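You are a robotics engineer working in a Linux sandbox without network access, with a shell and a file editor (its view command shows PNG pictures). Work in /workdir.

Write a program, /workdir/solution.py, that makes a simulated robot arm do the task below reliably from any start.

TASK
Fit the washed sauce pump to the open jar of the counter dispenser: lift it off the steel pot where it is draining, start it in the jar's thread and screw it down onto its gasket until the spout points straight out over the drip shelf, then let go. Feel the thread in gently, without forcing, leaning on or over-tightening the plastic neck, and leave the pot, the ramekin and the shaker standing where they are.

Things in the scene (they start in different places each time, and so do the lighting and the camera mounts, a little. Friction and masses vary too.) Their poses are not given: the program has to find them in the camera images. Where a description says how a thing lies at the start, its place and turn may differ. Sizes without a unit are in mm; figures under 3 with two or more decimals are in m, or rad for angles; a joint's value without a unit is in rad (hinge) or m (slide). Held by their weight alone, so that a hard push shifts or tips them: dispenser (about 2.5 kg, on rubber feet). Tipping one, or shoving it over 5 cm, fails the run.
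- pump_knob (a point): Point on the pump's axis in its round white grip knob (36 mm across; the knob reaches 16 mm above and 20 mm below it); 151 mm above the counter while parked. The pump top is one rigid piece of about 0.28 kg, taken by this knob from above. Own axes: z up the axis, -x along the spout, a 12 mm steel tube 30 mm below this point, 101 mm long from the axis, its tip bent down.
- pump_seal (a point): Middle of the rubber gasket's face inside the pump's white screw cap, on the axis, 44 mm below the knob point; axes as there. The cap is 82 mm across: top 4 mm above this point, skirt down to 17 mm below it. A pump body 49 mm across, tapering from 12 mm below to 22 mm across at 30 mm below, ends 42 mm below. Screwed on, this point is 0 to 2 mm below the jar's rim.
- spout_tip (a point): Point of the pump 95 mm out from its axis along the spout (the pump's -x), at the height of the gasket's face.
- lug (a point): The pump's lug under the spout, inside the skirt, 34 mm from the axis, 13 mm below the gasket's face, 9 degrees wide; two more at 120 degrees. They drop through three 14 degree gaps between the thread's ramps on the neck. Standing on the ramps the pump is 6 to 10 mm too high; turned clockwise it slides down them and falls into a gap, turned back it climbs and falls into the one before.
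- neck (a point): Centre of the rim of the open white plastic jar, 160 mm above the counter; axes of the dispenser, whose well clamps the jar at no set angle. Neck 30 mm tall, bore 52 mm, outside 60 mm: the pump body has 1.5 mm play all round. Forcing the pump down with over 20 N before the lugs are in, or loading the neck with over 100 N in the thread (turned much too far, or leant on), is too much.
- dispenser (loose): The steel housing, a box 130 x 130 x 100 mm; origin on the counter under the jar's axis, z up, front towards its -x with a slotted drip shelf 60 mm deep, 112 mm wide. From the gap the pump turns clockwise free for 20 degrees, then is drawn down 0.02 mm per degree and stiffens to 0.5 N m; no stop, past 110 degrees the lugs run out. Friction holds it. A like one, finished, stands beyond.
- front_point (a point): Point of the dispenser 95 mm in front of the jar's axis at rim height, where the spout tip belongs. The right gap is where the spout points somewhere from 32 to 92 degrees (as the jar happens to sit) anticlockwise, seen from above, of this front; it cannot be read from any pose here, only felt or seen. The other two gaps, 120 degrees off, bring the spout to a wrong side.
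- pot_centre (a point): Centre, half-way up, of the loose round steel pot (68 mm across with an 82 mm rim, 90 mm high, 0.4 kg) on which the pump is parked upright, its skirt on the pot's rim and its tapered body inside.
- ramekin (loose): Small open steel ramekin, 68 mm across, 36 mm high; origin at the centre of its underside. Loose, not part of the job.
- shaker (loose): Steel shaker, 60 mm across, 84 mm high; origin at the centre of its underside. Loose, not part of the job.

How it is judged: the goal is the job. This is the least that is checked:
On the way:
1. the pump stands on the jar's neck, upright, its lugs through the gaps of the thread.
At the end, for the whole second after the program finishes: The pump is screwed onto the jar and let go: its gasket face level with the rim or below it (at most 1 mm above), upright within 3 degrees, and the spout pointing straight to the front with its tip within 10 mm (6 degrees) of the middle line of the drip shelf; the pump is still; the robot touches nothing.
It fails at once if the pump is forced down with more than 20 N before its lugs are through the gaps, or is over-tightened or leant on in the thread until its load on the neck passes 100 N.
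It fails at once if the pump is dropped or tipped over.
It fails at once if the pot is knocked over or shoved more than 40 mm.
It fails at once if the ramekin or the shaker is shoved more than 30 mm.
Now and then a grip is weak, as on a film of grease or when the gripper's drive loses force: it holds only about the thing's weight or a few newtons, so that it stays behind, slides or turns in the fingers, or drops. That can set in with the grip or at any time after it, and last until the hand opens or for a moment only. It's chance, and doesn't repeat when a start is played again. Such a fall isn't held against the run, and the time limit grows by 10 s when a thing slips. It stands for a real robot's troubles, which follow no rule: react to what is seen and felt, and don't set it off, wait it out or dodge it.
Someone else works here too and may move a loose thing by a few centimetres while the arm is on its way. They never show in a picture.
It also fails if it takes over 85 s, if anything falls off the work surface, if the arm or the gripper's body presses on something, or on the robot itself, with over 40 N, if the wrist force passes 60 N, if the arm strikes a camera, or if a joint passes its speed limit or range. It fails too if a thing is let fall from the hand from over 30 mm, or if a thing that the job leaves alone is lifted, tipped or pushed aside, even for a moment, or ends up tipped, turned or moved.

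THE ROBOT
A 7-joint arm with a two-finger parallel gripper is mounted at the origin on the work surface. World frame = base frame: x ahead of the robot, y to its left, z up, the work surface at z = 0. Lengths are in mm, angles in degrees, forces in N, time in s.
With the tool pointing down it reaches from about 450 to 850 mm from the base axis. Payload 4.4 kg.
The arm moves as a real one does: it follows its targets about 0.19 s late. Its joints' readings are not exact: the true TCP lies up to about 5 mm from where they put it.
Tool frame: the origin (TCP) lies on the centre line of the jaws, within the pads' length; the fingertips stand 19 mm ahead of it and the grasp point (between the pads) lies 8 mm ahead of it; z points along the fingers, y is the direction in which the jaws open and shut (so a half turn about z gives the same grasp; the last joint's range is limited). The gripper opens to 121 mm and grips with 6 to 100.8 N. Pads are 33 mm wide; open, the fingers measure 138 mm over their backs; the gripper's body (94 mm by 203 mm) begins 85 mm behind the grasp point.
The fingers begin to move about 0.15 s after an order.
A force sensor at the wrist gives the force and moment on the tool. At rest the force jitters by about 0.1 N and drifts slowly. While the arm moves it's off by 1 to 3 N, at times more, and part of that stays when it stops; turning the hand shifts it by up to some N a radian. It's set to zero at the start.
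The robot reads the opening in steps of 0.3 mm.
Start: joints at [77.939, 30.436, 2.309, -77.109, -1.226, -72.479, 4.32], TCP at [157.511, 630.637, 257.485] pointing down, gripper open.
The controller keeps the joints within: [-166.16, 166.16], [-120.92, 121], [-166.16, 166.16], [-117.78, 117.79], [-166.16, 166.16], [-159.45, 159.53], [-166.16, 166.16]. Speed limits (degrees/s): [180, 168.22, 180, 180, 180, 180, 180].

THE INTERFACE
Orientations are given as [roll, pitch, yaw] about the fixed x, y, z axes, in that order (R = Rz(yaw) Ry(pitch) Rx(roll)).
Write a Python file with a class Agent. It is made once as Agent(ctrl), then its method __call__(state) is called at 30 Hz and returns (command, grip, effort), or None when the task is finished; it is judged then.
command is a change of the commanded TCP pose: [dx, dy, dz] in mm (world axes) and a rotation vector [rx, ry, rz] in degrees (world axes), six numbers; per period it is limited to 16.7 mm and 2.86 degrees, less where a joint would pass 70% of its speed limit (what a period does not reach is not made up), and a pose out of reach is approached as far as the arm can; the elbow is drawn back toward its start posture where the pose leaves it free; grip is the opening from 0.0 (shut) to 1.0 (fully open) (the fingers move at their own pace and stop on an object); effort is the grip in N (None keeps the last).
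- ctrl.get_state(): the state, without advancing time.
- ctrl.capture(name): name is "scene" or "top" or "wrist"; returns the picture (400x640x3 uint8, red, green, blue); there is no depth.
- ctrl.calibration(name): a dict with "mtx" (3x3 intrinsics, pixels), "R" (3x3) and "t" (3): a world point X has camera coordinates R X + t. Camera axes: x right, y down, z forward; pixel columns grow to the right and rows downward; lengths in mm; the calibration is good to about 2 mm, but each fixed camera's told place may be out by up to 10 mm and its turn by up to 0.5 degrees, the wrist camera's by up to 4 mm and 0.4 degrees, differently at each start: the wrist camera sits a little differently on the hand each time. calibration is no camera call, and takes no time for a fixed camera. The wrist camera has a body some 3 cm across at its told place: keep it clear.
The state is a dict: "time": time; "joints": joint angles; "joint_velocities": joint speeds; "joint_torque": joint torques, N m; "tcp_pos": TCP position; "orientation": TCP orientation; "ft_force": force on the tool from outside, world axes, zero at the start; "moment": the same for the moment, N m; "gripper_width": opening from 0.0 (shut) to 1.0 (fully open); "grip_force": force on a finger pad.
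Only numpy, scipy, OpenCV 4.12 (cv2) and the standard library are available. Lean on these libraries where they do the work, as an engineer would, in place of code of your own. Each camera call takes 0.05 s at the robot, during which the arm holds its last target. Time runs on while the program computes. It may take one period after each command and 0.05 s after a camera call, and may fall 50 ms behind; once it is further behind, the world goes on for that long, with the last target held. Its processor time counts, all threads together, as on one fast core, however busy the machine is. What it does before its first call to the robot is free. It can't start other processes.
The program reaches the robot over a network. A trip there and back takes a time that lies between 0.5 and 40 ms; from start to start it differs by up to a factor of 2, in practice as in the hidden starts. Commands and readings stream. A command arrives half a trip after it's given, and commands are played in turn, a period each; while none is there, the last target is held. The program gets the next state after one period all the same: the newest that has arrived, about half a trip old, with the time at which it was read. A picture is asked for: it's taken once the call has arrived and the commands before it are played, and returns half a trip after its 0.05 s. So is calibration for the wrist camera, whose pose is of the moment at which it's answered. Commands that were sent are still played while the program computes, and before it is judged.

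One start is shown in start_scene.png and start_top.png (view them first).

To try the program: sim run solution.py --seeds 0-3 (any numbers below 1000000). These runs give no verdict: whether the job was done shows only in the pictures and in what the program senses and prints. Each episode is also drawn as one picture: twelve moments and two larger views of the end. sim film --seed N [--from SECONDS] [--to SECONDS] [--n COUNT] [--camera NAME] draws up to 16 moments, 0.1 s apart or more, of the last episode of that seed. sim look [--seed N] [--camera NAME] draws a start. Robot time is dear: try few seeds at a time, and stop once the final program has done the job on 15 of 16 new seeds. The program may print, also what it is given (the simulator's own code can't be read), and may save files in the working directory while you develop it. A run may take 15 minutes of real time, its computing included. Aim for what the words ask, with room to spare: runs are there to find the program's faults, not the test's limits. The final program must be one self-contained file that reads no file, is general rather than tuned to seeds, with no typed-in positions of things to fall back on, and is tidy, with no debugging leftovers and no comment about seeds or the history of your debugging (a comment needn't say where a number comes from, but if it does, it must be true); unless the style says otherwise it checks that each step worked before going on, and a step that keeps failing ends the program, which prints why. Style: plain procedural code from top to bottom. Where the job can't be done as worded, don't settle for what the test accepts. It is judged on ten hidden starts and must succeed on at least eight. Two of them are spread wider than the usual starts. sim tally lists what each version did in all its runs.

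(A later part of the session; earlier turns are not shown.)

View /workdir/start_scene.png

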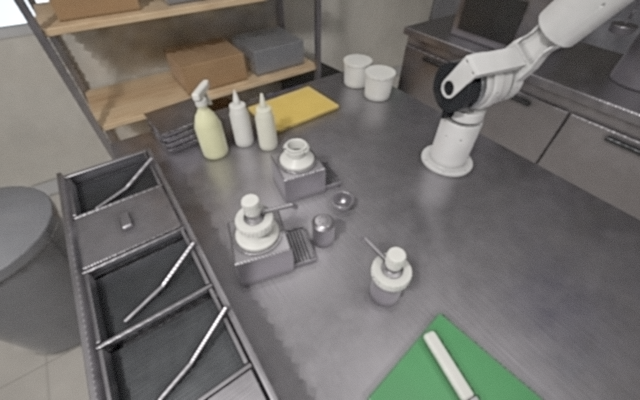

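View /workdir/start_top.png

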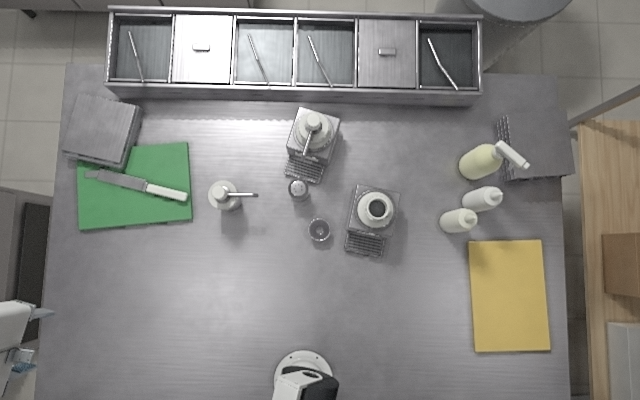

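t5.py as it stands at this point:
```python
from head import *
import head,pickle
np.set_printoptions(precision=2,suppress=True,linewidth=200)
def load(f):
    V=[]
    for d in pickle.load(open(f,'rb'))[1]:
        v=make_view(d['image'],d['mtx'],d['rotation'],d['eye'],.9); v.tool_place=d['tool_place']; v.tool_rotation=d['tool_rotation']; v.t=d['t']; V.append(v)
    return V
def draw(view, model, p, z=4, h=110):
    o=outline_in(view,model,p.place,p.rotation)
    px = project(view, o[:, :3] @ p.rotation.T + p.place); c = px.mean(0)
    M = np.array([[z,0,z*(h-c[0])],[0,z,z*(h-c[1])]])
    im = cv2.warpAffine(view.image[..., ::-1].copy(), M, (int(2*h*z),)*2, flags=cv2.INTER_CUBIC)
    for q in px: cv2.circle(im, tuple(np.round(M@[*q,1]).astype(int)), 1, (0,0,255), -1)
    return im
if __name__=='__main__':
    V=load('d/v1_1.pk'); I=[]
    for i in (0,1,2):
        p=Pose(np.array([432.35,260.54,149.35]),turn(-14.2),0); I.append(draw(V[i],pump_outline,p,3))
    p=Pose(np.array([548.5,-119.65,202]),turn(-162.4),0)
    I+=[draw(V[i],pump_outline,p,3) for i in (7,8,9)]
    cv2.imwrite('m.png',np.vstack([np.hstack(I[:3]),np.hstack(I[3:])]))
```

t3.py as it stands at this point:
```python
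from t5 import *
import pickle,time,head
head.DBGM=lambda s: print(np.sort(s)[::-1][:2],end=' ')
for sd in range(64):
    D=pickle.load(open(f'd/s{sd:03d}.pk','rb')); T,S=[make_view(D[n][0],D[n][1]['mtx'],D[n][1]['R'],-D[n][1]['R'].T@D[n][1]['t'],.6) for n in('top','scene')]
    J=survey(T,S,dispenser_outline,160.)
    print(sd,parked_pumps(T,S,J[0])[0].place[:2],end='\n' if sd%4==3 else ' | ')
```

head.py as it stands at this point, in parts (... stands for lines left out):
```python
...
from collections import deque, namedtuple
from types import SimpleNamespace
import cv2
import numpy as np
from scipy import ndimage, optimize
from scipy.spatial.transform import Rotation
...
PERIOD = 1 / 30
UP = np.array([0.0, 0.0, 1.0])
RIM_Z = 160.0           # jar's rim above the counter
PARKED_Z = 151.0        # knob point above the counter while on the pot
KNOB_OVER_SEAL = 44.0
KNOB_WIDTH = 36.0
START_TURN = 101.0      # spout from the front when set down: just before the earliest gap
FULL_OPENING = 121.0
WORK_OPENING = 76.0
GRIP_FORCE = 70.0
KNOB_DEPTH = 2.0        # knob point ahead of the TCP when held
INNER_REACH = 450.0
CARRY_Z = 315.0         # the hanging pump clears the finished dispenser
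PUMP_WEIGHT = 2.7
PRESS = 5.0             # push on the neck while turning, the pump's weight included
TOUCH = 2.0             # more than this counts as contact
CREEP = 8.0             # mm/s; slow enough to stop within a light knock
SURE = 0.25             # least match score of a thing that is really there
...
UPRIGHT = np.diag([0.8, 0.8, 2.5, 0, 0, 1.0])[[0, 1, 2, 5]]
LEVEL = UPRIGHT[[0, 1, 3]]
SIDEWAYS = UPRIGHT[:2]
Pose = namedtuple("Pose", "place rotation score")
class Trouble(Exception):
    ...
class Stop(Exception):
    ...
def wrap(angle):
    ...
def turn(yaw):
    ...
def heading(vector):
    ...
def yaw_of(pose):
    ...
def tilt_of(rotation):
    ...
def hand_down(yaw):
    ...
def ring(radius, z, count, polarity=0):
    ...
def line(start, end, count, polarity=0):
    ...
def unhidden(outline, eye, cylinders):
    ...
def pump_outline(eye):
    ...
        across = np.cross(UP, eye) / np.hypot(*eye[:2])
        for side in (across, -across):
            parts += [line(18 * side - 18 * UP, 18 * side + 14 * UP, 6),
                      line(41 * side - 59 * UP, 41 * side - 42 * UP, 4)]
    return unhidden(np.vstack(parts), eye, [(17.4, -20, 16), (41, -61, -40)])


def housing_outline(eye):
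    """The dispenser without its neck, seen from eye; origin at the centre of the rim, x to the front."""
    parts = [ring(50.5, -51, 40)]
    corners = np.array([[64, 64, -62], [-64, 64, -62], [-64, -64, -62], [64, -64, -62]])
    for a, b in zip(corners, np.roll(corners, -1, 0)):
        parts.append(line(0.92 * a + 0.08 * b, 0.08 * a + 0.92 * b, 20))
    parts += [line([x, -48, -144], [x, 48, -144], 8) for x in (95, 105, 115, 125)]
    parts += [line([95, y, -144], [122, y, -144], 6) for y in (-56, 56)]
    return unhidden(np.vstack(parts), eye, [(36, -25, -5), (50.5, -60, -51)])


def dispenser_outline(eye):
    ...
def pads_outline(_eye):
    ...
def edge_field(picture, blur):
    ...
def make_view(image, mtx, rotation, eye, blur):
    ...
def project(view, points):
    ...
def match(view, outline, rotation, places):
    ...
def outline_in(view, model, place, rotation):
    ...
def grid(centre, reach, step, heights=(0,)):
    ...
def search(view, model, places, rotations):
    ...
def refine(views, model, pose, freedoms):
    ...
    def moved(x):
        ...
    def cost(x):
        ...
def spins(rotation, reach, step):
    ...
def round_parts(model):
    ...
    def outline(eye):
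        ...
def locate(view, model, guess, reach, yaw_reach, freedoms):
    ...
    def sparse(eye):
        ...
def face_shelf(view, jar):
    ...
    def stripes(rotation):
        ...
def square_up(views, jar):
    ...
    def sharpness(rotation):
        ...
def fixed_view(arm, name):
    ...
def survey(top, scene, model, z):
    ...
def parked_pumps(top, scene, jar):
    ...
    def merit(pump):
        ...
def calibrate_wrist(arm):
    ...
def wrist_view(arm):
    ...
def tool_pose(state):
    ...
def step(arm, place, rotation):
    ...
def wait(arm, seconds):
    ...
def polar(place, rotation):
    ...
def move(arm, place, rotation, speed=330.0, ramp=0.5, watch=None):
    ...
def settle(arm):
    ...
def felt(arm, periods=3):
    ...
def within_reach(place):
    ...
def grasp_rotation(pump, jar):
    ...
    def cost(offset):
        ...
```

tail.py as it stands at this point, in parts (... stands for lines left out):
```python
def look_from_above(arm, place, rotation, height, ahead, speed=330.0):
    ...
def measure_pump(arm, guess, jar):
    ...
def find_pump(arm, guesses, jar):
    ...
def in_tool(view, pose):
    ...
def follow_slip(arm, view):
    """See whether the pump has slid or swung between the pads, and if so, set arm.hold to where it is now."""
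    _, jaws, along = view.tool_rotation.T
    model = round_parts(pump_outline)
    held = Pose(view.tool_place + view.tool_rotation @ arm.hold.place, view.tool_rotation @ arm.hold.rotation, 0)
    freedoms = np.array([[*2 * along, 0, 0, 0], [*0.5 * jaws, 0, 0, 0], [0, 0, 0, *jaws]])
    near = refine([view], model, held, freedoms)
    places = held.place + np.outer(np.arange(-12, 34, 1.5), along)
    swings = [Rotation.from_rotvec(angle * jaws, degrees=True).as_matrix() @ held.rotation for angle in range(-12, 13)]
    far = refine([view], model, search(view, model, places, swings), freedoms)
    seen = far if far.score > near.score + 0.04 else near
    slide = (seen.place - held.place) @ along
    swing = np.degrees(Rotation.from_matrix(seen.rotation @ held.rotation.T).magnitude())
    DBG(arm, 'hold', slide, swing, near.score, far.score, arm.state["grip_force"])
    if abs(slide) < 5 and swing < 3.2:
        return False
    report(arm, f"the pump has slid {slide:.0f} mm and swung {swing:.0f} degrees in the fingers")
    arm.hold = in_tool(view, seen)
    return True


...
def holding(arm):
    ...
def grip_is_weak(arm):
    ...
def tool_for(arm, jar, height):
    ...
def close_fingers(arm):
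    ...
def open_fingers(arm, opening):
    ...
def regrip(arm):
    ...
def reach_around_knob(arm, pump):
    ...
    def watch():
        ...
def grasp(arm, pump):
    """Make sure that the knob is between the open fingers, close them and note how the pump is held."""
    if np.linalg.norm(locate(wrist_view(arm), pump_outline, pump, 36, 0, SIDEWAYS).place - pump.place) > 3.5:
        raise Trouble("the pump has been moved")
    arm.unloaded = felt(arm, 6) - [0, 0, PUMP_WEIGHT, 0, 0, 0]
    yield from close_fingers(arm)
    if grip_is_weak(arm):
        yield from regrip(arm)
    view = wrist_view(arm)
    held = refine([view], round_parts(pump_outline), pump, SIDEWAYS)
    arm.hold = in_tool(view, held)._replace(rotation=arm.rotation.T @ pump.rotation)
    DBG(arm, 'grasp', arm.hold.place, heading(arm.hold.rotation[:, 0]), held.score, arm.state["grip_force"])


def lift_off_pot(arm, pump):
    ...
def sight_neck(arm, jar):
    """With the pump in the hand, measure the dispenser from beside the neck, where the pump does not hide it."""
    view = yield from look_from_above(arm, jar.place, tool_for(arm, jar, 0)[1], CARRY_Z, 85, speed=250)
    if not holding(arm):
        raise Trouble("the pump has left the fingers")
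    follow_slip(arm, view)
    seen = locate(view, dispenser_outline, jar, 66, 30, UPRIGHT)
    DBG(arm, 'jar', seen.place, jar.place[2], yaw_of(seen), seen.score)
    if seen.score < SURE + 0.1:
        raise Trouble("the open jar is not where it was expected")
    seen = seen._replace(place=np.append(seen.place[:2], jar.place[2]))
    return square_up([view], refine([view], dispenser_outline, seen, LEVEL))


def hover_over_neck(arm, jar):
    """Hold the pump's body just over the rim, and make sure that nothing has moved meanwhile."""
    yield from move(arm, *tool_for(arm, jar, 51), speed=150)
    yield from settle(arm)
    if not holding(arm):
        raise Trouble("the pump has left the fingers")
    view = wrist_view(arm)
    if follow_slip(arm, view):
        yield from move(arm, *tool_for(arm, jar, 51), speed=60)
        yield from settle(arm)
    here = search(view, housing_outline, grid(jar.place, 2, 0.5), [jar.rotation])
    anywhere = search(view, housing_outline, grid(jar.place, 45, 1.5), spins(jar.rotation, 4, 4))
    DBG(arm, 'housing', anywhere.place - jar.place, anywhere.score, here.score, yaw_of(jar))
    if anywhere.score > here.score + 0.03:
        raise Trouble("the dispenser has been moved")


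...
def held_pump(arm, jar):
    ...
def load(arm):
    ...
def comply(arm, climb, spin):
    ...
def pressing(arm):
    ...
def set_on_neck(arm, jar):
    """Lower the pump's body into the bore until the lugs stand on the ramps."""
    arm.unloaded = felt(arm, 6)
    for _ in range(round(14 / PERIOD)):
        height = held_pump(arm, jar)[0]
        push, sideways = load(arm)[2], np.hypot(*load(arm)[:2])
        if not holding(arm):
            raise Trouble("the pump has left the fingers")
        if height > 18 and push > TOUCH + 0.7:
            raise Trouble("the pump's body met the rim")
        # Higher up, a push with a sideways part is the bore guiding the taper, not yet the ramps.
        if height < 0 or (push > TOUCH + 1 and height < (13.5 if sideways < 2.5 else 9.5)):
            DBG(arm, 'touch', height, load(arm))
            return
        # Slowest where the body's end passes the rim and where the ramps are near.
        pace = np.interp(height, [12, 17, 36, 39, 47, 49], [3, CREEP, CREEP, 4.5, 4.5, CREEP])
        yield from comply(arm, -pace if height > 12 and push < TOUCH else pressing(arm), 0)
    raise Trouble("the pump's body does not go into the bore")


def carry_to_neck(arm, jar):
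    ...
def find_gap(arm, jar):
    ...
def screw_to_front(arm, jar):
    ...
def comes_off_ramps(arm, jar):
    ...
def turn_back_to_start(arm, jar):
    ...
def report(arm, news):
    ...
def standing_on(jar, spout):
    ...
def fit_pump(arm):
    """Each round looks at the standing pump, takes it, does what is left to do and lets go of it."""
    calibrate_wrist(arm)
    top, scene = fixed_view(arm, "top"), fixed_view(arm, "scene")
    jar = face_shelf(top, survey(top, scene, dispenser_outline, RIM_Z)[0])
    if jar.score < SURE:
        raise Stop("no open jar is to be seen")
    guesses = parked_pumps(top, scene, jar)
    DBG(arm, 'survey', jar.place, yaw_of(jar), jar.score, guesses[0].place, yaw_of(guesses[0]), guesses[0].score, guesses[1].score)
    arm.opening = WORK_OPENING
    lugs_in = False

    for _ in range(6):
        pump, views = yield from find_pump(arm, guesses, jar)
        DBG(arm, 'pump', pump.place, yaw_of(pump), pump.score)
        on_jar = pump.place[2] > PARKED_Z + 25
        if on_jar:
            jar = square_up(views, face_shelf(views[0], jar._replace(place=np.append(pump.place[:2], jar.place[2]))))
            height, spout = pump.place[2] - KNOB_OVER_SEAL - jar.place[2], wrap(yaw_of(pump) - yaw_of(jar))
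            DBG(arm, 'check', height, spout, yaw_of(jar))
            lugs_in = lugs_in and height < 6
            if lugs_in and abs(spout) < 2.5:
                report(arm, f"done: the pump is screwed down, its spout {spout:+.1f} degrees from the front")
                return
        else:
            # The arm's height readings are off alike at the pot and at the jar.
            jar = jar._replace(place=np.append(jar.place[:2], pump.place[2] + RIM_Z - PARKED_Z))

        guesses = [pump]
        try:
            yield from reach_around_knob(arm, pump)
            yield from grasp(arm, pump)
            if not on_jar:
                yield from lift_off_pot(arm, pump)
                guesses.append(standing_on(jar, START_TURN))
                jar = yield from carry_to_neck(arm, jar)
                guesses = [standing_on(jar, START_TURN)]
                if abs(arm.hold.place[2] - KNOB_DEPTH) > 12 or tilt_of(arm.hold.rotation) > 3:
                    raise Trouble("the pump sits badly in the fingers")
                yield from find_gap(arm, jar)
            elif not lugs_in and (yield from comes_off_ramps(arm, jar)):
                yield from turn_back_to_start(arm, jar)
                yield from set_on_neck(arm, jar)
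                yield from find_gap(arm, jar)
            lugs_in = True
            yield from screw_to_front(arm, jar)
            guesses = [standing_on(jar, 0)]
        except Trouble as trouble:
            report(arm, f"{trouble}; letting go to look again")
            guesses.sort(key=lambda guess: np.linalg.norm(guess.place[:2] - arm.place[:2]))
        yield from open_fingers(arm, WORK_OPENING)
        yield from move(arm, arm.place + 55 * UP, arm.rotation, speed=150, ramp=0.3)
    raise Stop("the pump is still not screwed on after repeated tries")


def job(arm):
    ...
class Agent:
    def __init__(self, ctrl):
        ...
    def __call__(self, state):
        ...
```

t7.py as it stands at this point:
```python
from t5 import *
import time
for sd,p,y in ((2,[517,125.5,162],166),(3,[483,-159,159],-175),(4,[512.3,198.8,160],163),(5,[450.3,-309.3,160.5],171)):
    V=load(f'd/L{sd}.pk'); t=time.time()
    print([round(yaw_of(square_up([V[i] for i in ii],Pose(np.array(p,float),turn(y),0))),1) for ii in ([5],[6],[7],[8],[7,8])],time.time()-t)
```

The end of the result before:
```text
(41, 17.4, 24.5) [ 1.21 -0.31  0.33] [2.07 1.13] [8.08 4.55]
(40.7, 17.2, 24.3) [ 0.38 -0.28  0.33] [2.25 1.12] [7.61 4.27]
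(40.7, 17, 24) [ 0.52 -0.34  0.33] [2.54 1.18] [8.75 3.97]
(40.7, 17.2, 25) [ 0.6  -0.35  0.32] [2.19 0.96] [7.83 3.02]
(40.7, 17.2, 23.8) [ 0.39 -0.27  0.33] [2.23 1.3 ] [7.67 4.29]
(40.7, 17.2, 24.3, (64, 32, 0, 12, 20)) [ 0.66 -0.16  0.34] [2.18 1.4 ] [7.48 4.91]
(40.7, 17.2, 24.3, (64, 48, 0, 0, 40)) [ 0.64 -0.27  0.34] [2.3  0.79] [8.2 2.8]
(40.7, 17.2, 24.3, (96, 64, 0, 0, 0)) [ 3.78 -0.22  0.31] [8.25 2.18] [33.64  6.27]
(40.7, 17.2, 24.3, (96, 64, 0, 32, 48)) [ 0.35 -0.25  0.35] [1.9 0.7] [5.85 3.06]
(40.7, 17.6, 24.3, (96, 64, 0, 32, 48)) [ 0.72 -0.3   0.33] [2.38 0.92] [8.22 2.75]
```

```bash
cd /workdir; python3 - <<'E'
s=open('head.py').read()
s=s.replace('''def housing_outline''','''def held_outline(eye):
    """The circles of the pump that show best between the fingers: cap, knob and collar."""
    parts = [ring(40.7, -40, 96), ring(17.2, 16, 64), ring(17.2, -20, 32), ring(24.3, -38, 48)]
    return unhidden(np.vstack(parts), eye, [(17.2, -20, 16)])


def housing_outline''',1)
open('head.py','w').write(s)
s=open('tail.py').read()
s=s.replace('    model = round_parts(pump_outline)\n','').replace('refine([view], model, held, freedoms)','refine([view], held_outline, held, freedoms)').replace('refine([view], model, search(view, model, places, swings)','refine([view], held_outline, search(view, held_outline, places, swings)').replace('refine([view], round_parts(pump_outline), pump','refine([view], held_outline, pump').replace('near.score + 0.04','near.score + 0.03')
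s=s.replace('height < (13.5 if sideways < 2.5 else 9.5))','(sideways < 2.5 or height < 9.5))')
s=s.replace('''                if abs(arm.hold.place[2] - KNOB_DEPTH) > 12 or tilt_of(arm.hold.rotation) > 3:
''','''                slid, swung = abs(arm.hold.place[2] - KNOB_DEPTH), tilt_of(arm.hold.rotation)
                if slid > 12 or swung > 3 or not 1 < held_pump(arm, jar)[0] < 13:
''')
s=s.replace('''            raise Trouble("the pump has left the fingers")
        if height > 18''','''            raise Trouble("the pump has left the fingers")
        if height > 18''')
open('tail.py','w').write(s)
E
cat > mk.sh <<'E'
cat head.py tail.py | grep -v '^ *DBG' > solution.py
E
sh mk.sh; awk 'length>120' solution.py; grep -n DBG solution.py; cat solution.py
```

```text
"""Lift the sauce pump off its pot and screw it onto the open jar of the dispenser.

Things are found by matching their 3-D outlines to the edges in the pictures: roughly with the
fixed cameras, finely with the wrist camera. The thread is found by feel. Every step is a generator
that yields one command per period; job() at the bottom runs them in order.
Lengths are in mm, angles in degrees, forces in N, moments in N m.
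"""
from collections import deque, namedtuple
from types import SimpleNamespace

import cv2
import numpy as np
from scipy import ndimage, optimize
from scipy.spatial.transform import Rotation

cv2.setNumThreads(1)

PERIOD = 1 / 30
UP = np.array([0.0, 0.0, 1.0])

RIM_Z = 160.0           # jar's rim above the counter
PARKED_Z = 151.0        # knob point above the counter while on the pot
KNOB_OVER_SEAL = 44.0
KNOB_WIDTH = 36.0
START_TURN = 101.0      # spout from the front when set down: just before the earliest gap

FULL_OPENING = 121.0
WORK_OPENING = 76.0
GRIP_FORCE = 70.0
KNOB_DEPTH = 2.0        # knob point ahead of the TCP when held
INNER_REACH = 450.0
CARRY_Z = 315.0         # the hanging pump clears the finished dispenser

PUMP_WEIGHT = 2.7
PRESS = 5.0             # push on the neck while turning, the pump's weight included
TOUCH = 2.0             # more than this counts as contact
CREEP = 8.0             # mm/s; slow enough to stop within a light knock
SURE = 0.25             # least match score of a thing that is really there

# Freedoms of a fit: x, y, z and yaw; the same without z; x and y alone.
UPRIGHT = np.diag([0.8, 0.8, 2.5, 0, 0, 1.0])[[0, 1, 2, 5]]
LEVEL = UPRIGHT[[0, 1, 3]]
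SIDEWAYS = UPRIGHT[:2]

Pose = namedtuple("Pose", "place rotation score")


class Trouble(Exception):
    """A step did not work, and may be tried again."""


class Stop(Exception):
    """The job cannot go on."""


# ---------------------------------------------------------------- geometry

def wrap(angle):
    return (angle + 180) % 360 - 180


def turn(yaw):
    return Rotation.from_euler("z", yaw, degrees=True).as_matrix()


def heading(vector):
    return np.degrees(np.arctan2(vector[1], vector[0]))


def yaw_of(pose):
    return heading(pose.rotation[:, 0])


def tilt_of(rotation):
    return np.degrees(np.arccos(min(1.0, abs(rotation[2, 2]))))


def hand_down(yaw):
    return Rotation.from_euler("xyz", [180, 0, yaw], degrees=True).as_matrix()


# ---------------------------------------------------------------- outlines
# An outline has one row per edge point: position (3), tangent (3) and polarity
# (+1 or -1 where it is known which side is the brighter, else 0).

def ring(radius, z, count, polarity=0):
    angle = np.linspace(0, 2 * np.pi, count, endpoint=False)
    c, s, one = np.cos(angle), np.sin(angle), np.ones(count)
    return np.column_stack([radius * c, radius * s, z * one, -s, c, 0 * one, polarity * one])


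def line(start, end, count, polarity=0):
    along = np.subtract(end, start) / np.linalg.norm(np.subtract(end, start))
    return np.column_stack([np.linspace(start, end, count), np.tile([*along, polarity], (count, 1))])


def unhidden(outline, eye, cylinders):
    """Drop the points that lie behind upright cylinders (radius, bottom, top) on the axis."""
    points = outline[:, :3]
    ray = eye - points
    nearest = -np.sum(points[:, :2] * ray[:, :2], 1) / (np.sum(ray[:, :2] ** 2, 1) + 1e-9)
    keep = np.ones(len(points), bool)
    for radius, bottom, top in cylinders:
        ends = np.sort([(bottom - points[:, 2]) / ray[:, 2], (top - points[:, 2]) / ray[:, 2]], 0)
        at = points[:, :2] + ray[:, :2] * np.clip(nearest, np.maximum(ends[0], 0), ends[1])[:, None]
        keep &= (ends[1] <= 0) | (np.linalg.norm(at, axis=1) > radius - 0.05)
    return outline[keep]


def pump_outline(eye):
    """The pump seen from eye; origin at the knob point, x along the spout."""
    parts = [ring(41, -40, 64), ring(17.4, 16, 32), ring(41, -61, 24), ring(17.4, -20, 12), ring(24.5, -38, 20)]
    # The steel spout shows little outline, but its shading runs along it and stops beside it.
    across = np.cross([1, 0, 0], eye - [60, 0, -30])
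    across /= np.linalg.norm(across)
    for offset in (-5.8, -2.5, 2.5, 5.8):
        parts.append(line(offset * across + [26, 0, -30], offset * across + [90, 0, -30], 14))
    for offset in (-9, 9):
        beside = line(offset * across + [44, 0, -30], offset * across + [90, 0, -30], 9)
        beside[:, 3:6] = across
        parts.append(beside)
    tip = ring(6, -42, 14)
    parts.append(tip[tip[:, 0] > 0] + [97, 0, 0, 0, 0, 0, 0])
    if np.hypot(*eye[:2]) > 0.5 * eye[2]:
        across = np.cross(UP, eye) / np.hypot(*eye[:2])
        for side in (across, -across):
            parts += [line(18 * side - 18 * UP, 18 * side + 14 * UP, 6),
                      line(41 * side - 59 * UP, 41 * side - 42 * UP, 4)]
    return unhidden(np.vstack(parts), eye, [(17.4, -20, 16), (41, -61, -40)])


def held_outline(eye):
    """The circles of the pump that show best between the fingers: cap, knob and collar."""
    parts = [ring(40.7, -40, 96), ring(17.2, 16, 64), ring(17.2, -20, 32), ring(24.3, -38, 48)]
    return unhidden(np.vstack(parts), eye, [(17.2, -20, 16)])


def housing_outline(eye):
    """The dispenser without its neck, seen from eye; origin at the centre of the rim, x to the front."""
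    parts = [ring(50, -47, 48)]
    for half in (61.6, 64.8):       # the two edges of the top's bevel
        corners = np.array([[half, half, -60.5], [-half, half, -60.5], [-half, -half, -60.5], [half, -half, -60.5]])
        for a, b in zip(corners, np.roll(corners, -1, 0)):
            parts.append(line(0.92 * a + 0.08 * b, 0.08 * a + 0.92 * b, 10))
    parts += [line([x, -44, -145], [x, 44, -145], 6) for x in (91.5, 96, 100.5, 105, 109.5, 113.5)]
    parts += [line([95, y, -143], [122, y, -143], 6) for y in (-54.5, 54.5)]
    return unhidden(np.vstack(parts), eye, [(36, -25, -5), (50, -60, -47)])


def dispenser_outline(eye):
    """The housing with the open neck: its rim, and the lower end of its bore as seen through the rim."""
    lower_end = ring(25.7, -29, 32, -1)
    at_rim = lower_end[:, :3] + (eye - lower_end[:, :3]) * 29 / (eye[2] + 29)
    return np.vstack([ring(26, 0, 56, -1), ring(29.8, 0, 40, 1),
                      lower_end[np.hypot(at_rim[:, 0], at_rim[:, 1]) < 25], housing_outline(eye)])


def pads_outline(_eye):
    """The edges of the open finger pads, in tool axes."""
    parts = []
    for side in (-1, 1):
        y, back = side * FULL_OPENING / 2, side * (FULL_OPENING / 2 + 2.5)
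        parts += [line([-13.2, y, 16.3], [13.8, y, 16.3], 16, -side),
                  line([-15.2, y, 2.3], [-15.2, y, 14.3], 8, -side),
                  line([15.8, back, 14.3], [15.8, back, -13.7], 12, -side)]
    return np.vstack(parts)


# ---------------------------------------------------------------- matching

def edge_field(picture, blur):
    """Per pixel the edge direction without (2) and with (2) polarity, scaled by a saturating strength."""
    smooth = cv2.GaussianBlur(picture.astype(np.float32), (0, 0), blur)
    gx = cv2.Sobel(smooth, cv2.CV_32F, 1, 0, scale=1 / 8)
    gy = cv2.Sobel(smooth, cv2.CV_32F, 0, 1, scale=1 / 8)
    size = np.hypot(gx, gy) + 1e-6
    soft = 1 / (size + 4)
    return np.dstack([(gx * gx - gy * gy) * soft / size, 2 * gx * gy * soft / size, gx * soft, gy * soft])


def make_view(image, mtx, rotation, eye, blur):
    field = edge_field(cv2.cvtColor(image, cv2.COLOR_RGB2GRAY), blur)
    return SimpleNamespace(image=image, field=field, mtx=mtx, rotation=rotation, eye=eye)


def project(view, points):
    pixels = (points - view.eye) @ (view.mtx @ view.rotation).T
    return pixels[..., :2] / pixels[..., 2:]


def match(view, outline, rotation, places):
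    """How well the outline agrees with the picture's edges (at most 1) at each of the places."""
    points = outline[:, :3] @ rotation.T
    middle = points + places.mean(0)
    along = project(view, middle + outline[:, 3:6] @ rotation.T) - project(view, middle)
    along /= np.linalg.norm(along, axis=1, keepdims=True)
    nx, ny, polarity = along[:, 1], -along[:, 0], outline[:, 6]
    plain = polarity == 0
    wanted = np.column_stack([plain * (nx * nx - ny * ny), plain * 2 * nx * ny, polarity * nx, polarity * ny])
    pixels = project(view, points + places[:, None]).astype(np.float32)
    seen = cv2.remap(view.field, pixels, None, cv2.INTER_LINEAR)
    return seen.reshape(len(places), -1) @ wanted.ravel().astype(np.float32) / len(outline)


def outline_in(view, model, place, rotation):
    return model(rotation.T @ (view.eye - place))


def grid(centre, reach, step, heights=(0,)):
    offsets = np.arange(-reach, reach + step / 2, step)
    return centre + np.stack(np.meshgrid(offsets, offsets, heights), -1).reshape(-1, 3)


def search(view, model, places, rotations):
    """The best of all combinations of the places and rotations."""
    best = None
    for rotation in rotations:
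        scores = match(view, outline_in(view, model, places.mean(0), rotation), rotation, places)
        if best is None or scores.max() > best.score:
            best = Pose(places[scores.argmax()], rotation, scores.max())
    return best


def refine(views, model, pose, freedoms):
    """Fit the pose to the views. Each row of freedoms is a typical change: a shift (3) and a spin (3)."""
    outlines = [outline_in(view, model, pose.place, pose.rotation) for view in views]

    def moved(x):
        change = x @ freedoms
        return pose.place + change[:3], Rotation.from_rotvec(change[3:], degrees=True).as_matrix() @ pose.rotation

    def cost(x):
        place, rotation = moved(x)
        return -np.mean([match(v, o, rotation, place[None]) for v, o in zip(views, outlines)])

    start = np.zeros(len(freedoms))
    fit = optimize.minimize(cost, start, method="Nelder-Mead", options=dict(
        initial_simplex=np.vstack([start, np.eye(len(freedoms))]), xatol=0.05, fatol=1e-3, maxfev=400))
    return Pose(*moved(fit.x), -fit.fun)


def spins(rotation, reach, step):
    return [rotation @ turn(yaw) for yaw in np.arange(-reach, reach + step / 2, step)]


def round_parts(model):
    """The model reduced to its circles about the axis, which look the same at any yaw."""
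    def outline(eye):
        rows = model(eye)
        return rows[(np.abs(np.sum(rows[:, :2] * rows[:, 3:5], 1)) < 1e-6) & (rows[:, 5] == 0)]
    return outline


def locate(view, model, guess, reach, yaw_reach, freedoms):
    """Find an upright thing within reach of the guess."""
    def sparse(eye):
        return round_parts(model)(eye)[::2]

    centre = search(view, sparse, grid(guess.place, reach, 1.5), [guess.rotation]).place
    pose = search(view, model, grid(centre, 1, 1), spins(guess.rotation, yaw_reach, 2))
    return refine([view], model, pose, freedoms)


def face_shelf(view, jar):
    """Of the four sides of the square housing, make the one with the slotted shelf the front."""
    parts = []
    for i, x in enumerate(87 + 4.5 * np.arange(6)):
        parts.append(line([x, -40, -145], [x, 40, -145], 12, (-1) ** i))
        # Stripes that run on beside the shelf are the counter's brushing, and count against.
        parts += [line([x, y, -145], [x, y + 24, -145], 4, -(-1) ** i) for y in (-86, 62)]
    slots = np.vstack(parts)

    def stripes(rotation):
        places = jar.place + np.outer(np.linspace(-3, 3, 13), rotation[:, 0])
        return np.abs(match(view, slots, rotation, places)).max()

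    rotations = [rotation for yaw in (0, 90, 180, 270) for rotation in spins(jar.rotation @ turn(yaw), 4, 2)]
    return jar._replace(rotation=max(rotations, key=stripes))


def square_up(views, jar):
    """Turn the dispenser's pose until its sides and slots line up best, whichever edge of a bevel shows."""
    sides = [(turn(yaw), line([64, -52, -62], [64, 52, -62], 40, 1), 6) for yaw in (0, 90, 180, 270)]
    slots = (np.eye(3), line([103, -44, -148], [103, 44, -148], 40, 1), 18)

    def sharpness(rotation):
        total = 0.0
        for side, edge, reach in sides + [slots]:
            places = jar.place + np.outer(np.linspace(-reach, reach, 49), (rotation @ side)[:, 0])
            total += sum(np.sum(match(view, edge, rotation @ side, places) ** 4) for view in views)
        return total

    return jar._replace(rotation=max(spins(jar.rotation, 7, 0.35), key=sharpness))


# ---------------------------------------------------------------- cameras

def fixed_view(arm, name):
    told = arm.ctrl.calibration(name)
    return make_view(arm.ctrl.capture(name), told["mtx"], told["R"], -told["R"].T @ told["t"], 0.6)


def survey(top, scene, model, z):
    """Likely poses of a thing at height z anywhere in the work area, best first."""
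    xs, ys = np.arange(300, 800, 3.0), np.arange(-480, 480, 3.0)
    circles = round_parts(model)(np.array([0, 0, 1000.0]))[::3]
    scores = np.array([match(top, circles, np.eye(3), np.column_stack([x + 0 * ys, ys, z + 0 * ys])) for x in xs])
    peaks = np.argwhere(scores == ndimage.maximum_filter(scores, 15))
    found = []
    for i, j in sorted(peaks, key=lambda peak: -scores[tuple(peak)])[:7]:
        above = search(top, model, grid(np.array([xs[i], ys[j], z]), 3, 1.5), spins(np.eye(3), 180, 5))
        aside = search(scene, model, grid(above.place, 24, 2), spins(above.rotation, 2, 4))
        found.append(above._replace(score=(scores[i, j] + above.score + aside.score) / 3))
    return sorted(found, key=lambda pose: -pose.score)


def parked_pumps(top, scene, jar):
    """Likely poses of the parked pump, best first. One with a housing under it is the finished dispenser's."""
    def merit(pump):
        nearer = (top.eye[2] - RIM_Z - KNOB_OVER_SEAL) / (top.eye[2] - PARKED_Z)
        under = top.eye + nearer * (pump.place - top.eye) - KNOB_OVER_SEAL * UP
        return pump.score - search(top, housing_outline, grid(under, 6, 1.5), spins(pump.rotation, 8, 4)).score / 2

    pumps = [pump for pump in survey(top, scene, pump_outline, PARKED_Z) if np.linalg.norm(pump.place - jar.place) > 90]
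    return sorted(pumps, key=merit, reverse=True)[:3]


def calibrate_wrist(arm):
    """Set the wrist camera's pose in tool axes, corrected by where it sees the open pads."""
    image, told = arm.ctrl.capture("wrist"), arm.ctrl.calibration("wrist")
    place, rotation = tool_pose(arm.ctrl.get_state())
    eye = rotation.T @ (-told["R"].T @ told["t"] - place)
    view = make_view(image, told["mtx"], told["R"] @ rotation, eye, 0.7)
    red, _, blue = cv2.split(cv2.GaussianBlur(image.astype(np.float32), (0, 0), 0.7))
    blueness = 400 * (blue - red) / (blue + red + 20)
    view.field = edge_field(np.minimum(blueness, np.median(blueness) + 40), 0.7)
    pads = search(view, pads_outline, grid(np.zeros(3), 6, 0.75, np.arange(-6, 7, 1.5)), [np.eye(3)])
    pads = refine([view], pads_outline, pads, UPRIGHT)
    if pads.score < 0.4:
        print("finger pads not seen: keeping the told pose of the wrist camera")
        pads = Pose(np.zeros(3), np.eye(3), 0)
< truncated lines 342-484 >
...ude())
    if abs(slide) < 5 and swing < 3.2:
        return False
    report(arm, f"the pump has slid {slide:.0f} mm and swung {swing:.0f} degrees in the fingers")
    arm.hold = in_tool(view, seen)
    return True


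# ---------------------------------------------------------------- handling

def holding(arm):
    return abs(arm.state["gripper_width"] * FULL_OPENING - KNOB_WIDTH) < 5


def grip_is_weak(arm):
    return max(arm.grips) < 0.95 * GRIP_FORCE


def tool_for(arm, jar, height):
    """The TCP pose that has the held pump upright at a height over the rim, turned for the start."""
    rotation = turn(yaw_of(jar) + START_TURN) @ arm.hold.rotation.T
    return jar.place + (KNOB_OVER_SEAL + height) * UP - rotation @ arm.hold.place, rotation


def close_fingers(arm):
    arm.opening = 0.0
    for _ in range(round(1.5 / PERIOD)):
        yield from wait(arm, PERIOD)
        if min(arm.grips) > 0.2 * GRIP_FORCE:
            break
    if not holding(arm):
        raise Trouble("the fingers did not close on the knob")


def open_fingers(arm, opening):
    arm.opening = opening
    for _ in range(round(2 / PERIOD)):
        if arm.state["gripper_width"] * FULL_OPENING > opening - 4:
            return
        yield from wait(arm, PERIOD)
    raise Stop("the fingers do not open")


def regrip(arm):
    """Take a fresh grip on the pump where it stands."""
    for _ in range(4):
        report(arm, "taking a fresh grip")
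        yield from wait(arm, 0.2)
        yield from open_fingers(arm, KNOB_WIDTH + 16)
        yield from close_fingers(arm)
        if not grip_is_weak(arm):
            return
    raise Trouble("the grip stays weak")


def reach_around_knob(arm, pump):
    """Come down over the knob, creeping while the fingertips pass its top in case it has been moved."""
    rest = felt(arm, 6)

    def watch():
        if felt(arm)[2] - rest[2] > 4.5:
            raise Trouble("the fingers met something on the way to the knob")

    yield from move(arm, pump.place + 39 * UP, arm.rotation, speed=80, ramp=0.3)
    yield from move(arm, pump.place + 29 * UP, arm.rotation, speed=CREEP, ramp=0.1, watch=watch)
    yield from move(arm, pump.place + KNOB_DEPTH * UP, arm.rotation, speed=60, ramp=0.3, watch=watch)
    yield from settle(arm)


def grasp(arm, pump):
    """Make sure that the knob is between the open fingers, close them and note how the pump is held."""
    if np.linalg.norm(locate(wrist_view(arm), pump_outline, pump, 36, 0, SIDEWAYS).place - pump.place) > 3.5:
        raise Trouble("the pump has been moved")
    arm.unloaded = felt(arm, 6) - [0, 0, PUMP_WEIGHT, 0, 0, 0]
    yield from close_fingers(arm)
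    if grip_is_weak(arm):
        yield from regrip(arm)
    view = wrist_view(arm)
    held = refine([view], held_outline, pump, SIDEWAYS)
    arm.hold = in_tool(view, held)._replace(rotation=arm.rotation.T @ pump.rotation)


def lift_off_pot(arm, pump):
    """Lift a little, and go on only if the pump has come along firmly; else put it back and grasp again."""
    start = arm.place
    for _ in range(4):
        yield from move(arm, start + 12 * UP, arm.rotation, speed=50, ramp=0.3)
        yield from settle(arm)
        slipped = follow_slip(arm, wrist_view(arm))
        if holding(arm) and not slipped and not grip_is_weak(arm):
            yield from move(arm, np.append(arm.place[:2], CARRY_Z), arm.rotation, speed=200)
            return
        report(arm, "the grip does not hold the pump firmly; putting it back")
        rest = felt(arm)
        while arm.place[2] > start[2] and felt(arm, 2)[2] - rest[2] < TOUCH:
            yield from step(arm, arm.place - CREEP * PERIOD * UP, arm.rotation)
        yield from open_fingers(arm, WORK_OPENING)
        yield from move(arm, start, arm.rotation, speed=50, ramp=0.2)
        yield from wait(arm, 0.3)
        yield from grasp(arm, pump)
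    raise Trouble("the pump does not come off the pot")


def sight_neck(arm, jar):
    """With the pump in the hand, measure the dispenser from beside the neck, where the pump does not hide it."""
    view = yield from look_from_above(arm, jar.place, tool_for(arm, jar, 0)[1], CARRY_Z, 85, speed=250)
    if not holding(arm):
        raise Trouble("the pump has left the fingers")
    follow_slip(arm, view)
    seen = locate(view, dispenser_outline, jar, 66, 30, UPRIGHT)
    if seen.score < SURE + 0.1:
        raise Trouble("the open jar is not where it was expected")
    seen = seen._replace(place=np.append(seen.place[:2], jar.place[2]))
    return square_up([view], refine([view], dispenser_outline, seen, LEVEL))


def hover_over_neck(arm, jar):
    """Hold the pump's body just over the rim, and make sure that nothing has moved meanwhile."""
    yield from move(arm, *tool_for(arm, jar, 51), speed=150)
    yield from settle(arm)
    if not holding(arm):
        raise Trouble("the pump has left the fingers")
    view = wrist_view(arm)
    if follow_slip(arm, view):
        yield from move(arm, *tool_for(arm, jar, 51), speed=60)
        yield from settle(arm)
    here = search(view, housing_outline, grid(jar.place, 2, 0.5), [jar.rotation])
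    anywhere = search(view, housing_outline, grid(jar.place, 45, 1.5), spins(jar.rotation, 4, 4))
    if anywhere.score > here.score + 0.03:
        raise Trouble("the dispenser has been moved")


# ---------------------------------------------------------------- feeling the thread in

def held_pump(arm, jar):
    """By the arm's readings: the gasket's height over the rim, and the spout's turn from the front."""
    place, rotation = tool_pose(arm.state)
    height = (place + rotation @ arm.hold.place)[2] - KNOB_OVER_SEAL - jar.place[2]
    return height, wrap(heading(rotation @ arm.hold.rotation[:, 0]) - yaw_of(jar))


def load(arm):
    """What the neck does to the held pump: force (3) and moment (3)."""
    return felt(arm, 2) - arm.unloaded


def comply(arm, climb, spin):
    """For one period, rise and turn about the pump's axis at these rates, giving way to sideways force."""
    force = load(arm)[:3]
    if np.linalg.norm(force) > 15:
        yield from move(arm, arm.place + 1.5 * force / np.linalg.norm(force), arm.rotation, ramp=0.1)
        raise Trouble("the pump is jammed on the neck")
    give = np.clip(0.5 * np.sign(force[:2]) * np.maximum(np.abs(force[:2]) - 1.2, 0), -4, 4)
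    knob = arm.place + arm.rotation @ arm.hold.place + PERIOD * np.append(give, climb)
    rotation = turn(spin * PERIOD) @ arm.rotation
    yield from step(arm, knob - rotation @ arm.hold.place, rotation)


def pressing(arm):
    """The climb rate that brings the push on the neck to PRESS; a little quicker while nothing is touched."""
    push = load(arm)[2]
    return 0.25 * (push - PRESS) - 1.2 * np.clip(1 - push / TOUCH, 0, 1)


def set_on_neck(arm, jar):
    """Lower the pump's body into the bore until the lugs stand on the ramps."""
    arm.unloaded = felt(arm, 6)
    for _ in range(round(14 / PERIOD)):
        height = held_pump(arm, jar)[0]
        push, sideways = load(arm)[2], np.hypot(*load(arm)[:2])
        if not holding(arm):
            raise Trouble("the pump has left the fingers")
        if height > 18 and push > TOUCH + 0.7:
            raise Trouble("the pump's body met the rim")
        # Higher up, a push with a sideways part is the bore guiding the taper, not yet the ramps.
        if height < 0 or (push > TOUCH + 1 and (sideways < 2.5 or height < 9.5)):
            return
        # Slowest where the body's end passes the rim and where the ramps are near.
        pace = np.interp(height, [12, 17, 36, 39, 47, 49], [3, CREEP, CREEP, 4.5, 4.5, CREEP])
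        yield from comply(arm, -pace if height > 12 and push < TOUCH else pressing(arm), 0)
    raise Trouble("the pump's body does not go into the bore")


def carry_to_neck(arm, jar):
    """Carry the pump over and stand it on the neck, never letting go in the air. Returns the jar's pose."""
    for _ in range(4):
        try:
            jar = yield from sight_neck(arm, jar)
            yield from hover_over_neck(arm, jar)
            yield from set_on_neck(arm, jar)
            return jar
        except Trouble as trouble:
            if not holding(arm):
                raise
            report(arm, trouble)
            clear = np.append(arm.place[:2], max(arm.place[2], tool_for(arm, jar, 75)[0][2]))
            yield from move(arm, clear, arm.rotation, speed=60, ramp=0.1)
    raise Stop("the pump cannot be set on the neck; it is still in the hand")


def find_gap(arm, jar):
    """Turn clockwise while the ramps carry the pump, and follow it down where they stop doing so."""
    path = []
    for _ in range(round(18 / PERIOD)):
        if grip_is_weak(arm):
            yield from regrip(arm)
        height, spout = held_pump(arm, jar)
        push, drag = load(arm)[[2, 5]]
        path.append((height, spout))
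        drop = max(h for h, s in path if s - spout < 12) - height
        if drop > 3.5 and height < 6 and push > TOUCH + 1:
            return
        if drop > 10 or spout < 22:
            break
        if drag > 0.18:     # a lug has crossed the gap and met the next ramp
            spin = 4
        else:
            spin = -10 if push > TOUCH else 0
        yield from comply(arm, pressing(arm), spin)
    raise Trouble("the lugs did not drop through the gaps")


def screw_to_front(arm, jar):
    """Turn the seated pump until the spout points to the front."""
    seat = held_pump(arm, jar)[0]
    for _ in range(round(14 / PERIOD)):
        if grip_is_weak(arm):
            yield from regrip(arm)
        height, spout = held_pump(arm, jar)
        drag = load(arm)[5]
        if abs(spout) < 0.3:
            return
        if abs(drag) > 0.8:
            for _ in range(10):
                yield from comply(arm, 0, 10 * np.sign(drag))
            raise Trouble("the thread is too stiff")
        if height < seat - 4.5:
            raise Trouble("the fingers slide down the knob")
        yield from comply(arm, pressing(arm), -np.clip(2 * spout, -13, 13))
    raise Trouble("the spout did not reach the front")


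def comes_off_ramps(arm, jar):
    """Try gently to raise the pump clear of the ramps. It will not come if its lugs are in the thread."""
    start = held_pump(arm, jar)[0]
    while (height := held_pump(arm, jar)[0]) < 14:
        if load(arm)[2] < -5:
            yield from move(arm, arm.place - 1.5 * UP, arm.rotation, ramp=0.1)
            return False
        yield from comply(arm, 2.5 if height < start + 3 else 6, 0)
    return True


def turn_back_to_start(arm, jar):
    """Turn the raised pump anticlockwise to just before the right gap."""
    for _ in range(round(8 / PERIOD)):
        short = wrap(yaw_of(jar) + START_TURN - heading(arm.rotation @ arm.hold.rotation[:, 0]))
        if abs(short) < 0.5:
            yield from wait(arm, 0.3)
            return
        if abs(load(arm)[5]) > 0.3:
            break
        yield from comply(arm, 0, np.clip(4 * short, -40, 40))
    raise Trouble("the pump does not turn back")


# ---------------------------------------------------------------- the job

def report(arm, news):
    print(f"{arm.state['time']:.1f} s: {news}")


def standing_on(jar, spout):
    """The pose of the pump on the jar, its spout so far from the front."""
    return Pose(jar.place + KNOB_OVER_SEAL * UP, jar.rotation @ turn(spout), 0)


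def fit_pump(arm):
    """Each round looks at the standing pump, takes it, does what is left to do and lets go of it."""
    calibrate_wrist(arm)
    top, scene = fixed_view(arm, "top"), fixed_view(arm, "scene")
    jar = face_shelf(top, survey(top, scene, dispenser_outline, RIM_Z)[0])
    if jar.score < SURE:
        raise Stop("no open jar is to be seen")
    guesses = parked_pumps(top, scene, jar)
    arm.opening = WORK_OPENING
    lugs_in = False

    for _ in range(6):
        pump, views = yield from find_pump(arm, guesses, jar)
        on_jar = pump.place[2] > PARKED_Z + 25
        if on_jar:
            jar = square_up(views, face_shelf(views[0], jar._replace(place=np.append(pump.place[:2], jar.place[2]))))
            height, spout = pump.place[2] - KNOB_OVER_SEAL - jar.place[2], wrap(yaw_of(pump) - yaw_of(jar))
            lugs_in = lugs_in and height < 6
            if lugs_in and abs(spout) < 2.5:
                report(arm, f"done: the pump is screwed down, its spout {spout:+.1f} degrees from the front")
                return
        else:
            # The arm's height readings are off alike at the pot and at the jar.
            jar = jar._replace(place=np.append(jar.place[:2], pump.place[2] + RIM_Z - PARKED_Z))

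        guesses = [pump]
        try:
            yield from reach_around_knob(arm, pump)
            yield from grasp(arm, pump)
            if not on_jar:
                yield from lift_off_pot(arm, pump)
                guesses.append(standing_on(jar, START_TURN))
                jar = yield from carry_to_neck(arm, jar)
                guesses = [standing_on(jar, START_TURN)]
                slid, swung = abs(arm.hold.place[2] - KNOB_DEPTH), tilt_of(arm.hold.rotation)
                if slid > 12 or swung > 3 or not 1 < held_pump(arm, jar)[0] < 13:
                    raise Trouble("the pump sits badly in the fingers")
                yield from find_gap(arm, jar)
            elif not lugs_in and (yield from comes_off_ramps(arm, jar)):
                yield from turn_back_to_start(arm, jar)
                yield from set_on_neck(arm, jar)
                yield from find_gap(arm, jar)
            lugs_in = True
            yield from screw_to_front(arm, jar)
            guesses = [standing_on(jar, 0)]
        except Trouble as trouble:
            report(arm, f"{trouble}; letting go to look again")
            guesses.sort(key=lambda guess: np.linalg.norm(guess.place[:2] - arm.place[:2]))
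        yield from open_fingers(arm, WORK_OPENING)
        yield from move(arm, arm.place + 55 * UP, arm.rotation, speed=150, ramp=0.3)
    raise Stop("the pump is still not screwed on after repeated tries")


def job(arm):
    try:
        yield from fit_pump(arm)
    except Stop as stop:
        report(arm, f"stopping: {stop}")


class Agent:
    def __init__(self, ctrl):
        state = ctrl.get_state()
        place, rotation = tool_pose(state)
        self.arm = SimpleNamespace(
            ctrl=ctrl, state=state, wrenches=deque(maxlen=6), grips=deque(maxlen=6),
            place=place, rotation=rotation, opening=FULL_OPENING,       # as commanded
            camera=None,        # the wrist camera in tool axes
            hold=None,          # the held pump in tool axes
            unloaded=None)      # the force sensor's reading with the pump hanging free
        self.commands = job(self.arm)

    def __call__(self, state):
        self.arm.state = state
        self.arm.wrenches.append(np.concatenate([state["ft_force"], state["moment"]]))
        self.arm.grips.append(state["grip_force"])
        return next(self.commands, None)
```

```bash
cd /workdir; python3 - <<'E'
import glob,numpy as np,pickle,cv2
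J=np.vstack([np.load(f)[:,19:26] for f in glob.glob('d/L*.npy')]); print(J.min(0),J.max(0))
from solution import *
D=pickle.load(open('d/s049.pk','rb'))
cv2.imwrite('m.png',cv2.resize(D['top'][0][140:260,150:290,::-1],None,fx=7,fy=7,interpolation=cv2.INTER_CUBIC))
def stripes(view,jar,blur,flank):
    parts=[]
    for i,x in enumerate(87+4.5*np.arange(6)):
        parts.append(line([x,-40,-145],[x,40,-145],24,(-1)**i))
        if flank: parts+=[line([x,y,-145],[x,y+24,-145],8,-(-1)**i) for y in (-86,62)]
    s=np.vstack(parts)
    return [max(np.abs(match(view,s,r,jar.place+np.outer(np.linspace(-4.5,4.5,19),r[:,0]))).max() for r in spins(jar.rotation@turn(y),4,1)) for y in (0,90,180,270)]
R={}
for sd in range(64):
    D=pickle.load(open(f'd/s{sd:03d}.pk','rb')); mv=lambda n,b:make_view(D[n][0],D[n][1]['mtx'],D[n][1]['R'],-D[n][1]['R'].T@D[n][1]['t'],b)
    j=survey(mv('top',.6),mv('scene',.6),dispenser_outline,160.)[0]; k=np.argmin([abs(wrap(yaw_of(j)+y-180)) for y in (0,90,180,270)])
    for b in (.6,.3):
      for fl in (0,1):
        s=stripes(mv('top',b),j,b,fl); t=s.pop(k); R.setdefault((b,fl),[]).append((round(t/max(s),2),sd))
for k in R: print(k,[(float(a),b) for a,b in sorted(R[k])[:5]])
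E
```

View /workdir/m.png

```text
[ -35.65325      5.659421   -32.132015  -114.116234   -10.8881235
  -88.54908   -147.47478  ] [ 77.94031   46.742207  32.292377 -50.80526   19.374199 -46.84528
 153.72508 ]
(0.6, 0) [(1.2300000190734863, 49), (2.4600000381469727, 39), (2.5899999141693115, 46), (2.690000057220459, 34), (3.180000066757202, 45)]
(0.6, 1) [(1.3200000524520874, 49), (2.740000009536743, 34), (2.8499999046325684, 39), (2.9600000381469727, 46), (3.130000114440918, 62)]
(0.3, 0) [(1.5, 49), (2.9700000286102295, 34), (3.0, 39), (3.1600000858306885, 25), (3.2300000190734863, 46)]
(0.3, 1) [(1.590000033378601, 49), (2.880000114440918, 62), (3.0999999046325684, 34), (3.319999933242798, 44), (3.440000057220459, 45)]
```

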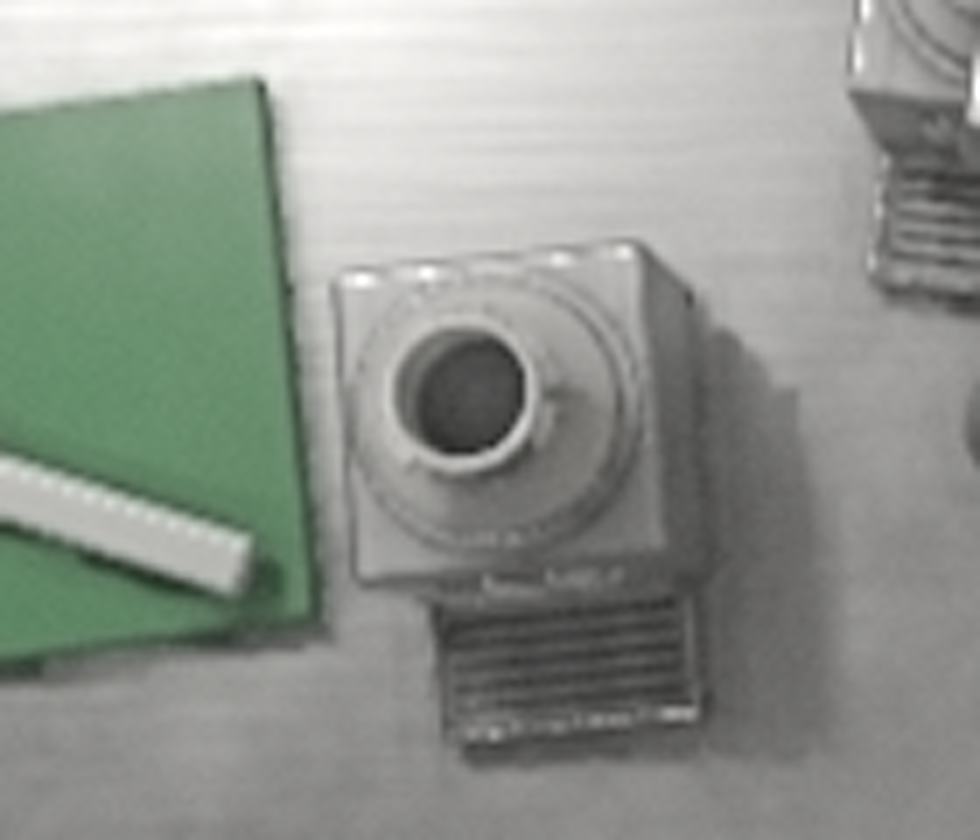

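```bash
cd /workdir; python3 - <<'E'
s=open('head.py').read()
a=s.index('    parts = []\n    for i, x in enumerate(87'); b=s.index('    rotations = [rotation for yaw')
s=s[:a]+'''    slots = [np.vstack([line([x, -40, -145], [x, 40, -145], 24, -1),
                        line([x + 4.5, -40, -145], [x + 4.5, 40, -145], 24, 1)]) for x in (87, 96, 105)]

    def stripes(rotation):
        places = jar.place + np.outer(np.linspace(-4.5, 4.5, 19), rotation[:, 0])
        return np.min([match(view, slot, rotation, places) for slot in slots], 0).max()

    DBGS([max(stripes(r) for r in spins(jar.rotation @ turn(y), 4, 2)) for y in (0,90,180,270)])
'''+s[b:]
s=s.replace("return SimpleNamespace(image=image, field","return SimpleNamespace(field").replace('''Every step is a generator
that yields one command per period; job() at the bottom runs them in order.''','''Every step is a generator
that yields one command per period; fit_pump() near the bottom runs them in order.''')
open('head.py','w').write(s)
E
cat > t3.py <<'E'
from t5 import *
import head
R=[]; head.DBGS=lambda s: R.append(np.sort(s)[::-1][:2]); Y=[]
for sd in range(64):
    D=pickle.load(open(f'd/s{sd:03d}.pk','rb')); T,S=[make_view(D[n][0],D[n][1]['mtx'],D[n][1]['R'],-D[n][1]['R'].T@D[n][1]['t'],.6) for n in('top','scene')]
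    Y.append(yaw_of(face_shelf(T,survey(T,S,dispenser_outline,160.)[0]))%360)
R2=np.array(R); print(min(Y),max(Y),np.sort(R2[:,0])[:5],np.sort(R2[:,1])[-5:],R[49]); R.clear()
for sd in (25,28,35,42,49,50,59,61,14,15):
    a,b=load(f'd/L{sd}.pk')[-2:]; p=locate(a,pump_outline,Pose(b.tool_place-55.7*UP,turn(180),0),10,40,LEVEL)
    print(round(wrap(yaw_of(face_shelf(a,p._replace(place=p.place-44*UP)))-yaw_of(p))),R[-1],end=' ')
E
python3 t3.py; sh mk.sh; sim run solution.py --seeds 100-107
```

```text
160.0 200.0 [0.17 0.25 0.28 0.31 0.31] [0.06 0.06 0.08 0.08 0.09] [0.33 0.02]
0 [0.65 0.04] 0 [0.66 0.03] 0 [0.69 0.06] 0 [0.61 0.02] 0 [0.62 0.01] 0 [0.7  0.05] 0 [0.66 0.05] 0 [0.62 0.08] 0 [0.55 0.04] 0 [0.62 0.06] seed 100: ran (45.28 s, 1.8 s of it while the program computed)
  peaks (forces smoothed over 0.04 s; joint_speed as a share of its limit): {'wrist_N': 5.96, 'joint_speed': 0.19}
  printed:
    43.8 s: done: the pump is screwed down, its spout -0.2 degrees from the front
seed 101: ran (44.01 s, 1.85 s of it while the program computed)
  peaks (forces smoothed over 0.04 s; joint_speed as a share of its limit): {'wrist_N': 5.57, 'joint_speed': 0.47}
  printed:
    42.5 s: done: the pump is screwed down, its spout +1.1 degrees from the front
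seed 102: ran (68.52 s, 2.46 s of it while the program computed)
  peaks (forces smoothed over 0.04 s; joint_speed as a share of its limit): {'wrist_N': 12.38, 'joint_speed': 0.39}; upsets: ['dispenser was moved 26 mm at 19.1 s']
  printed:
    19.8 s: the pump has slid -6 mm and swung 1 degrees in the fingers
    21.0 s: the dispenser has been moved
    31.1 s: the pump sits badly in the fingers; letting go to look again
    67.0 s: done: the pump is screwed down, its spout +0.4 degrees from the front
seed 103: ran (47.92 s, 1.99 s of it while the program computed)
  peaks (forces smoothed over 0.04 s; joint_speed as a share of its limit): {'wrist_N': 5.43, 'joint_speed': 0.28}; upsets: ['dispenser was moved 18 mm at 16.3 s']
  printed:
    17.1 s: the dispenser has been moved
    46.4 s: done: the pump is screwed down, its spout -0.1 degrees from the front
seed 104: ran (45.55 s, 1.72 s of it while the program computed)
  peaks (forces smoothed over 0.04 s; joint_speed as a share of its limit): {'wrist_N': 5.53, 'joint_speed': 0.22}
  printed:
    44.0 s: done: the pump is screwed down, its spout +0.2 degrees from the front
seed 105: ran (45.5 s, 1.77 s of it while the program computed)
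  peaks (forces smoothed over 0.04 s; joint_speed as a share of its limit): {'wrist_N': 6.26, 'joint_speed': 0.17}
  printed:
    44.0 s: done: the pump is screwed down, its spout +0.5 degrees from the front
seed 106: ran (44.56 s, 1.74 s of it while the program computed)
  peaks (forces smoothed over 0.04 s; joint_speed as a share of its limit): {'wrist_N': 5.64, 'joint_speed': 0.38}
  printed:
    43.0 s: done: the pump is screwed down, its spout +0.8 degrees from the front
seed 107: ran (46.27 s, 1.8 s of it while the program computed)
  peaks (forces smoothed over 0.04 s; joint_speed as a share of its limit): {'wrist_N': 7.87, 'joint_speed': 0.38}
  printed:
    44.8 s: done: the pump is screwed down, its spout +1.2 degrees from the front
seed 100 drawn, picture: /workdir/pics/film_101_100.png
seed 101 drawn, picture: /workdir/pics/film_101_101.png
seed 102 drawn, picture: /workdir/pics/film_101_102.png
seed 103 drawn, picture: /workdir/pics/film_101_103.png
seed 104 drawn, picture: /workdir/pics/film_101_104.png
seed 105 drawn, picture: /workdir/pics/film_101_105.png
seed 106 drawn, picture: /workdir/pics/film_101_106.png
seed 107 drawn, picture: /workdir/pics/film_101_107.png
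8 run
```

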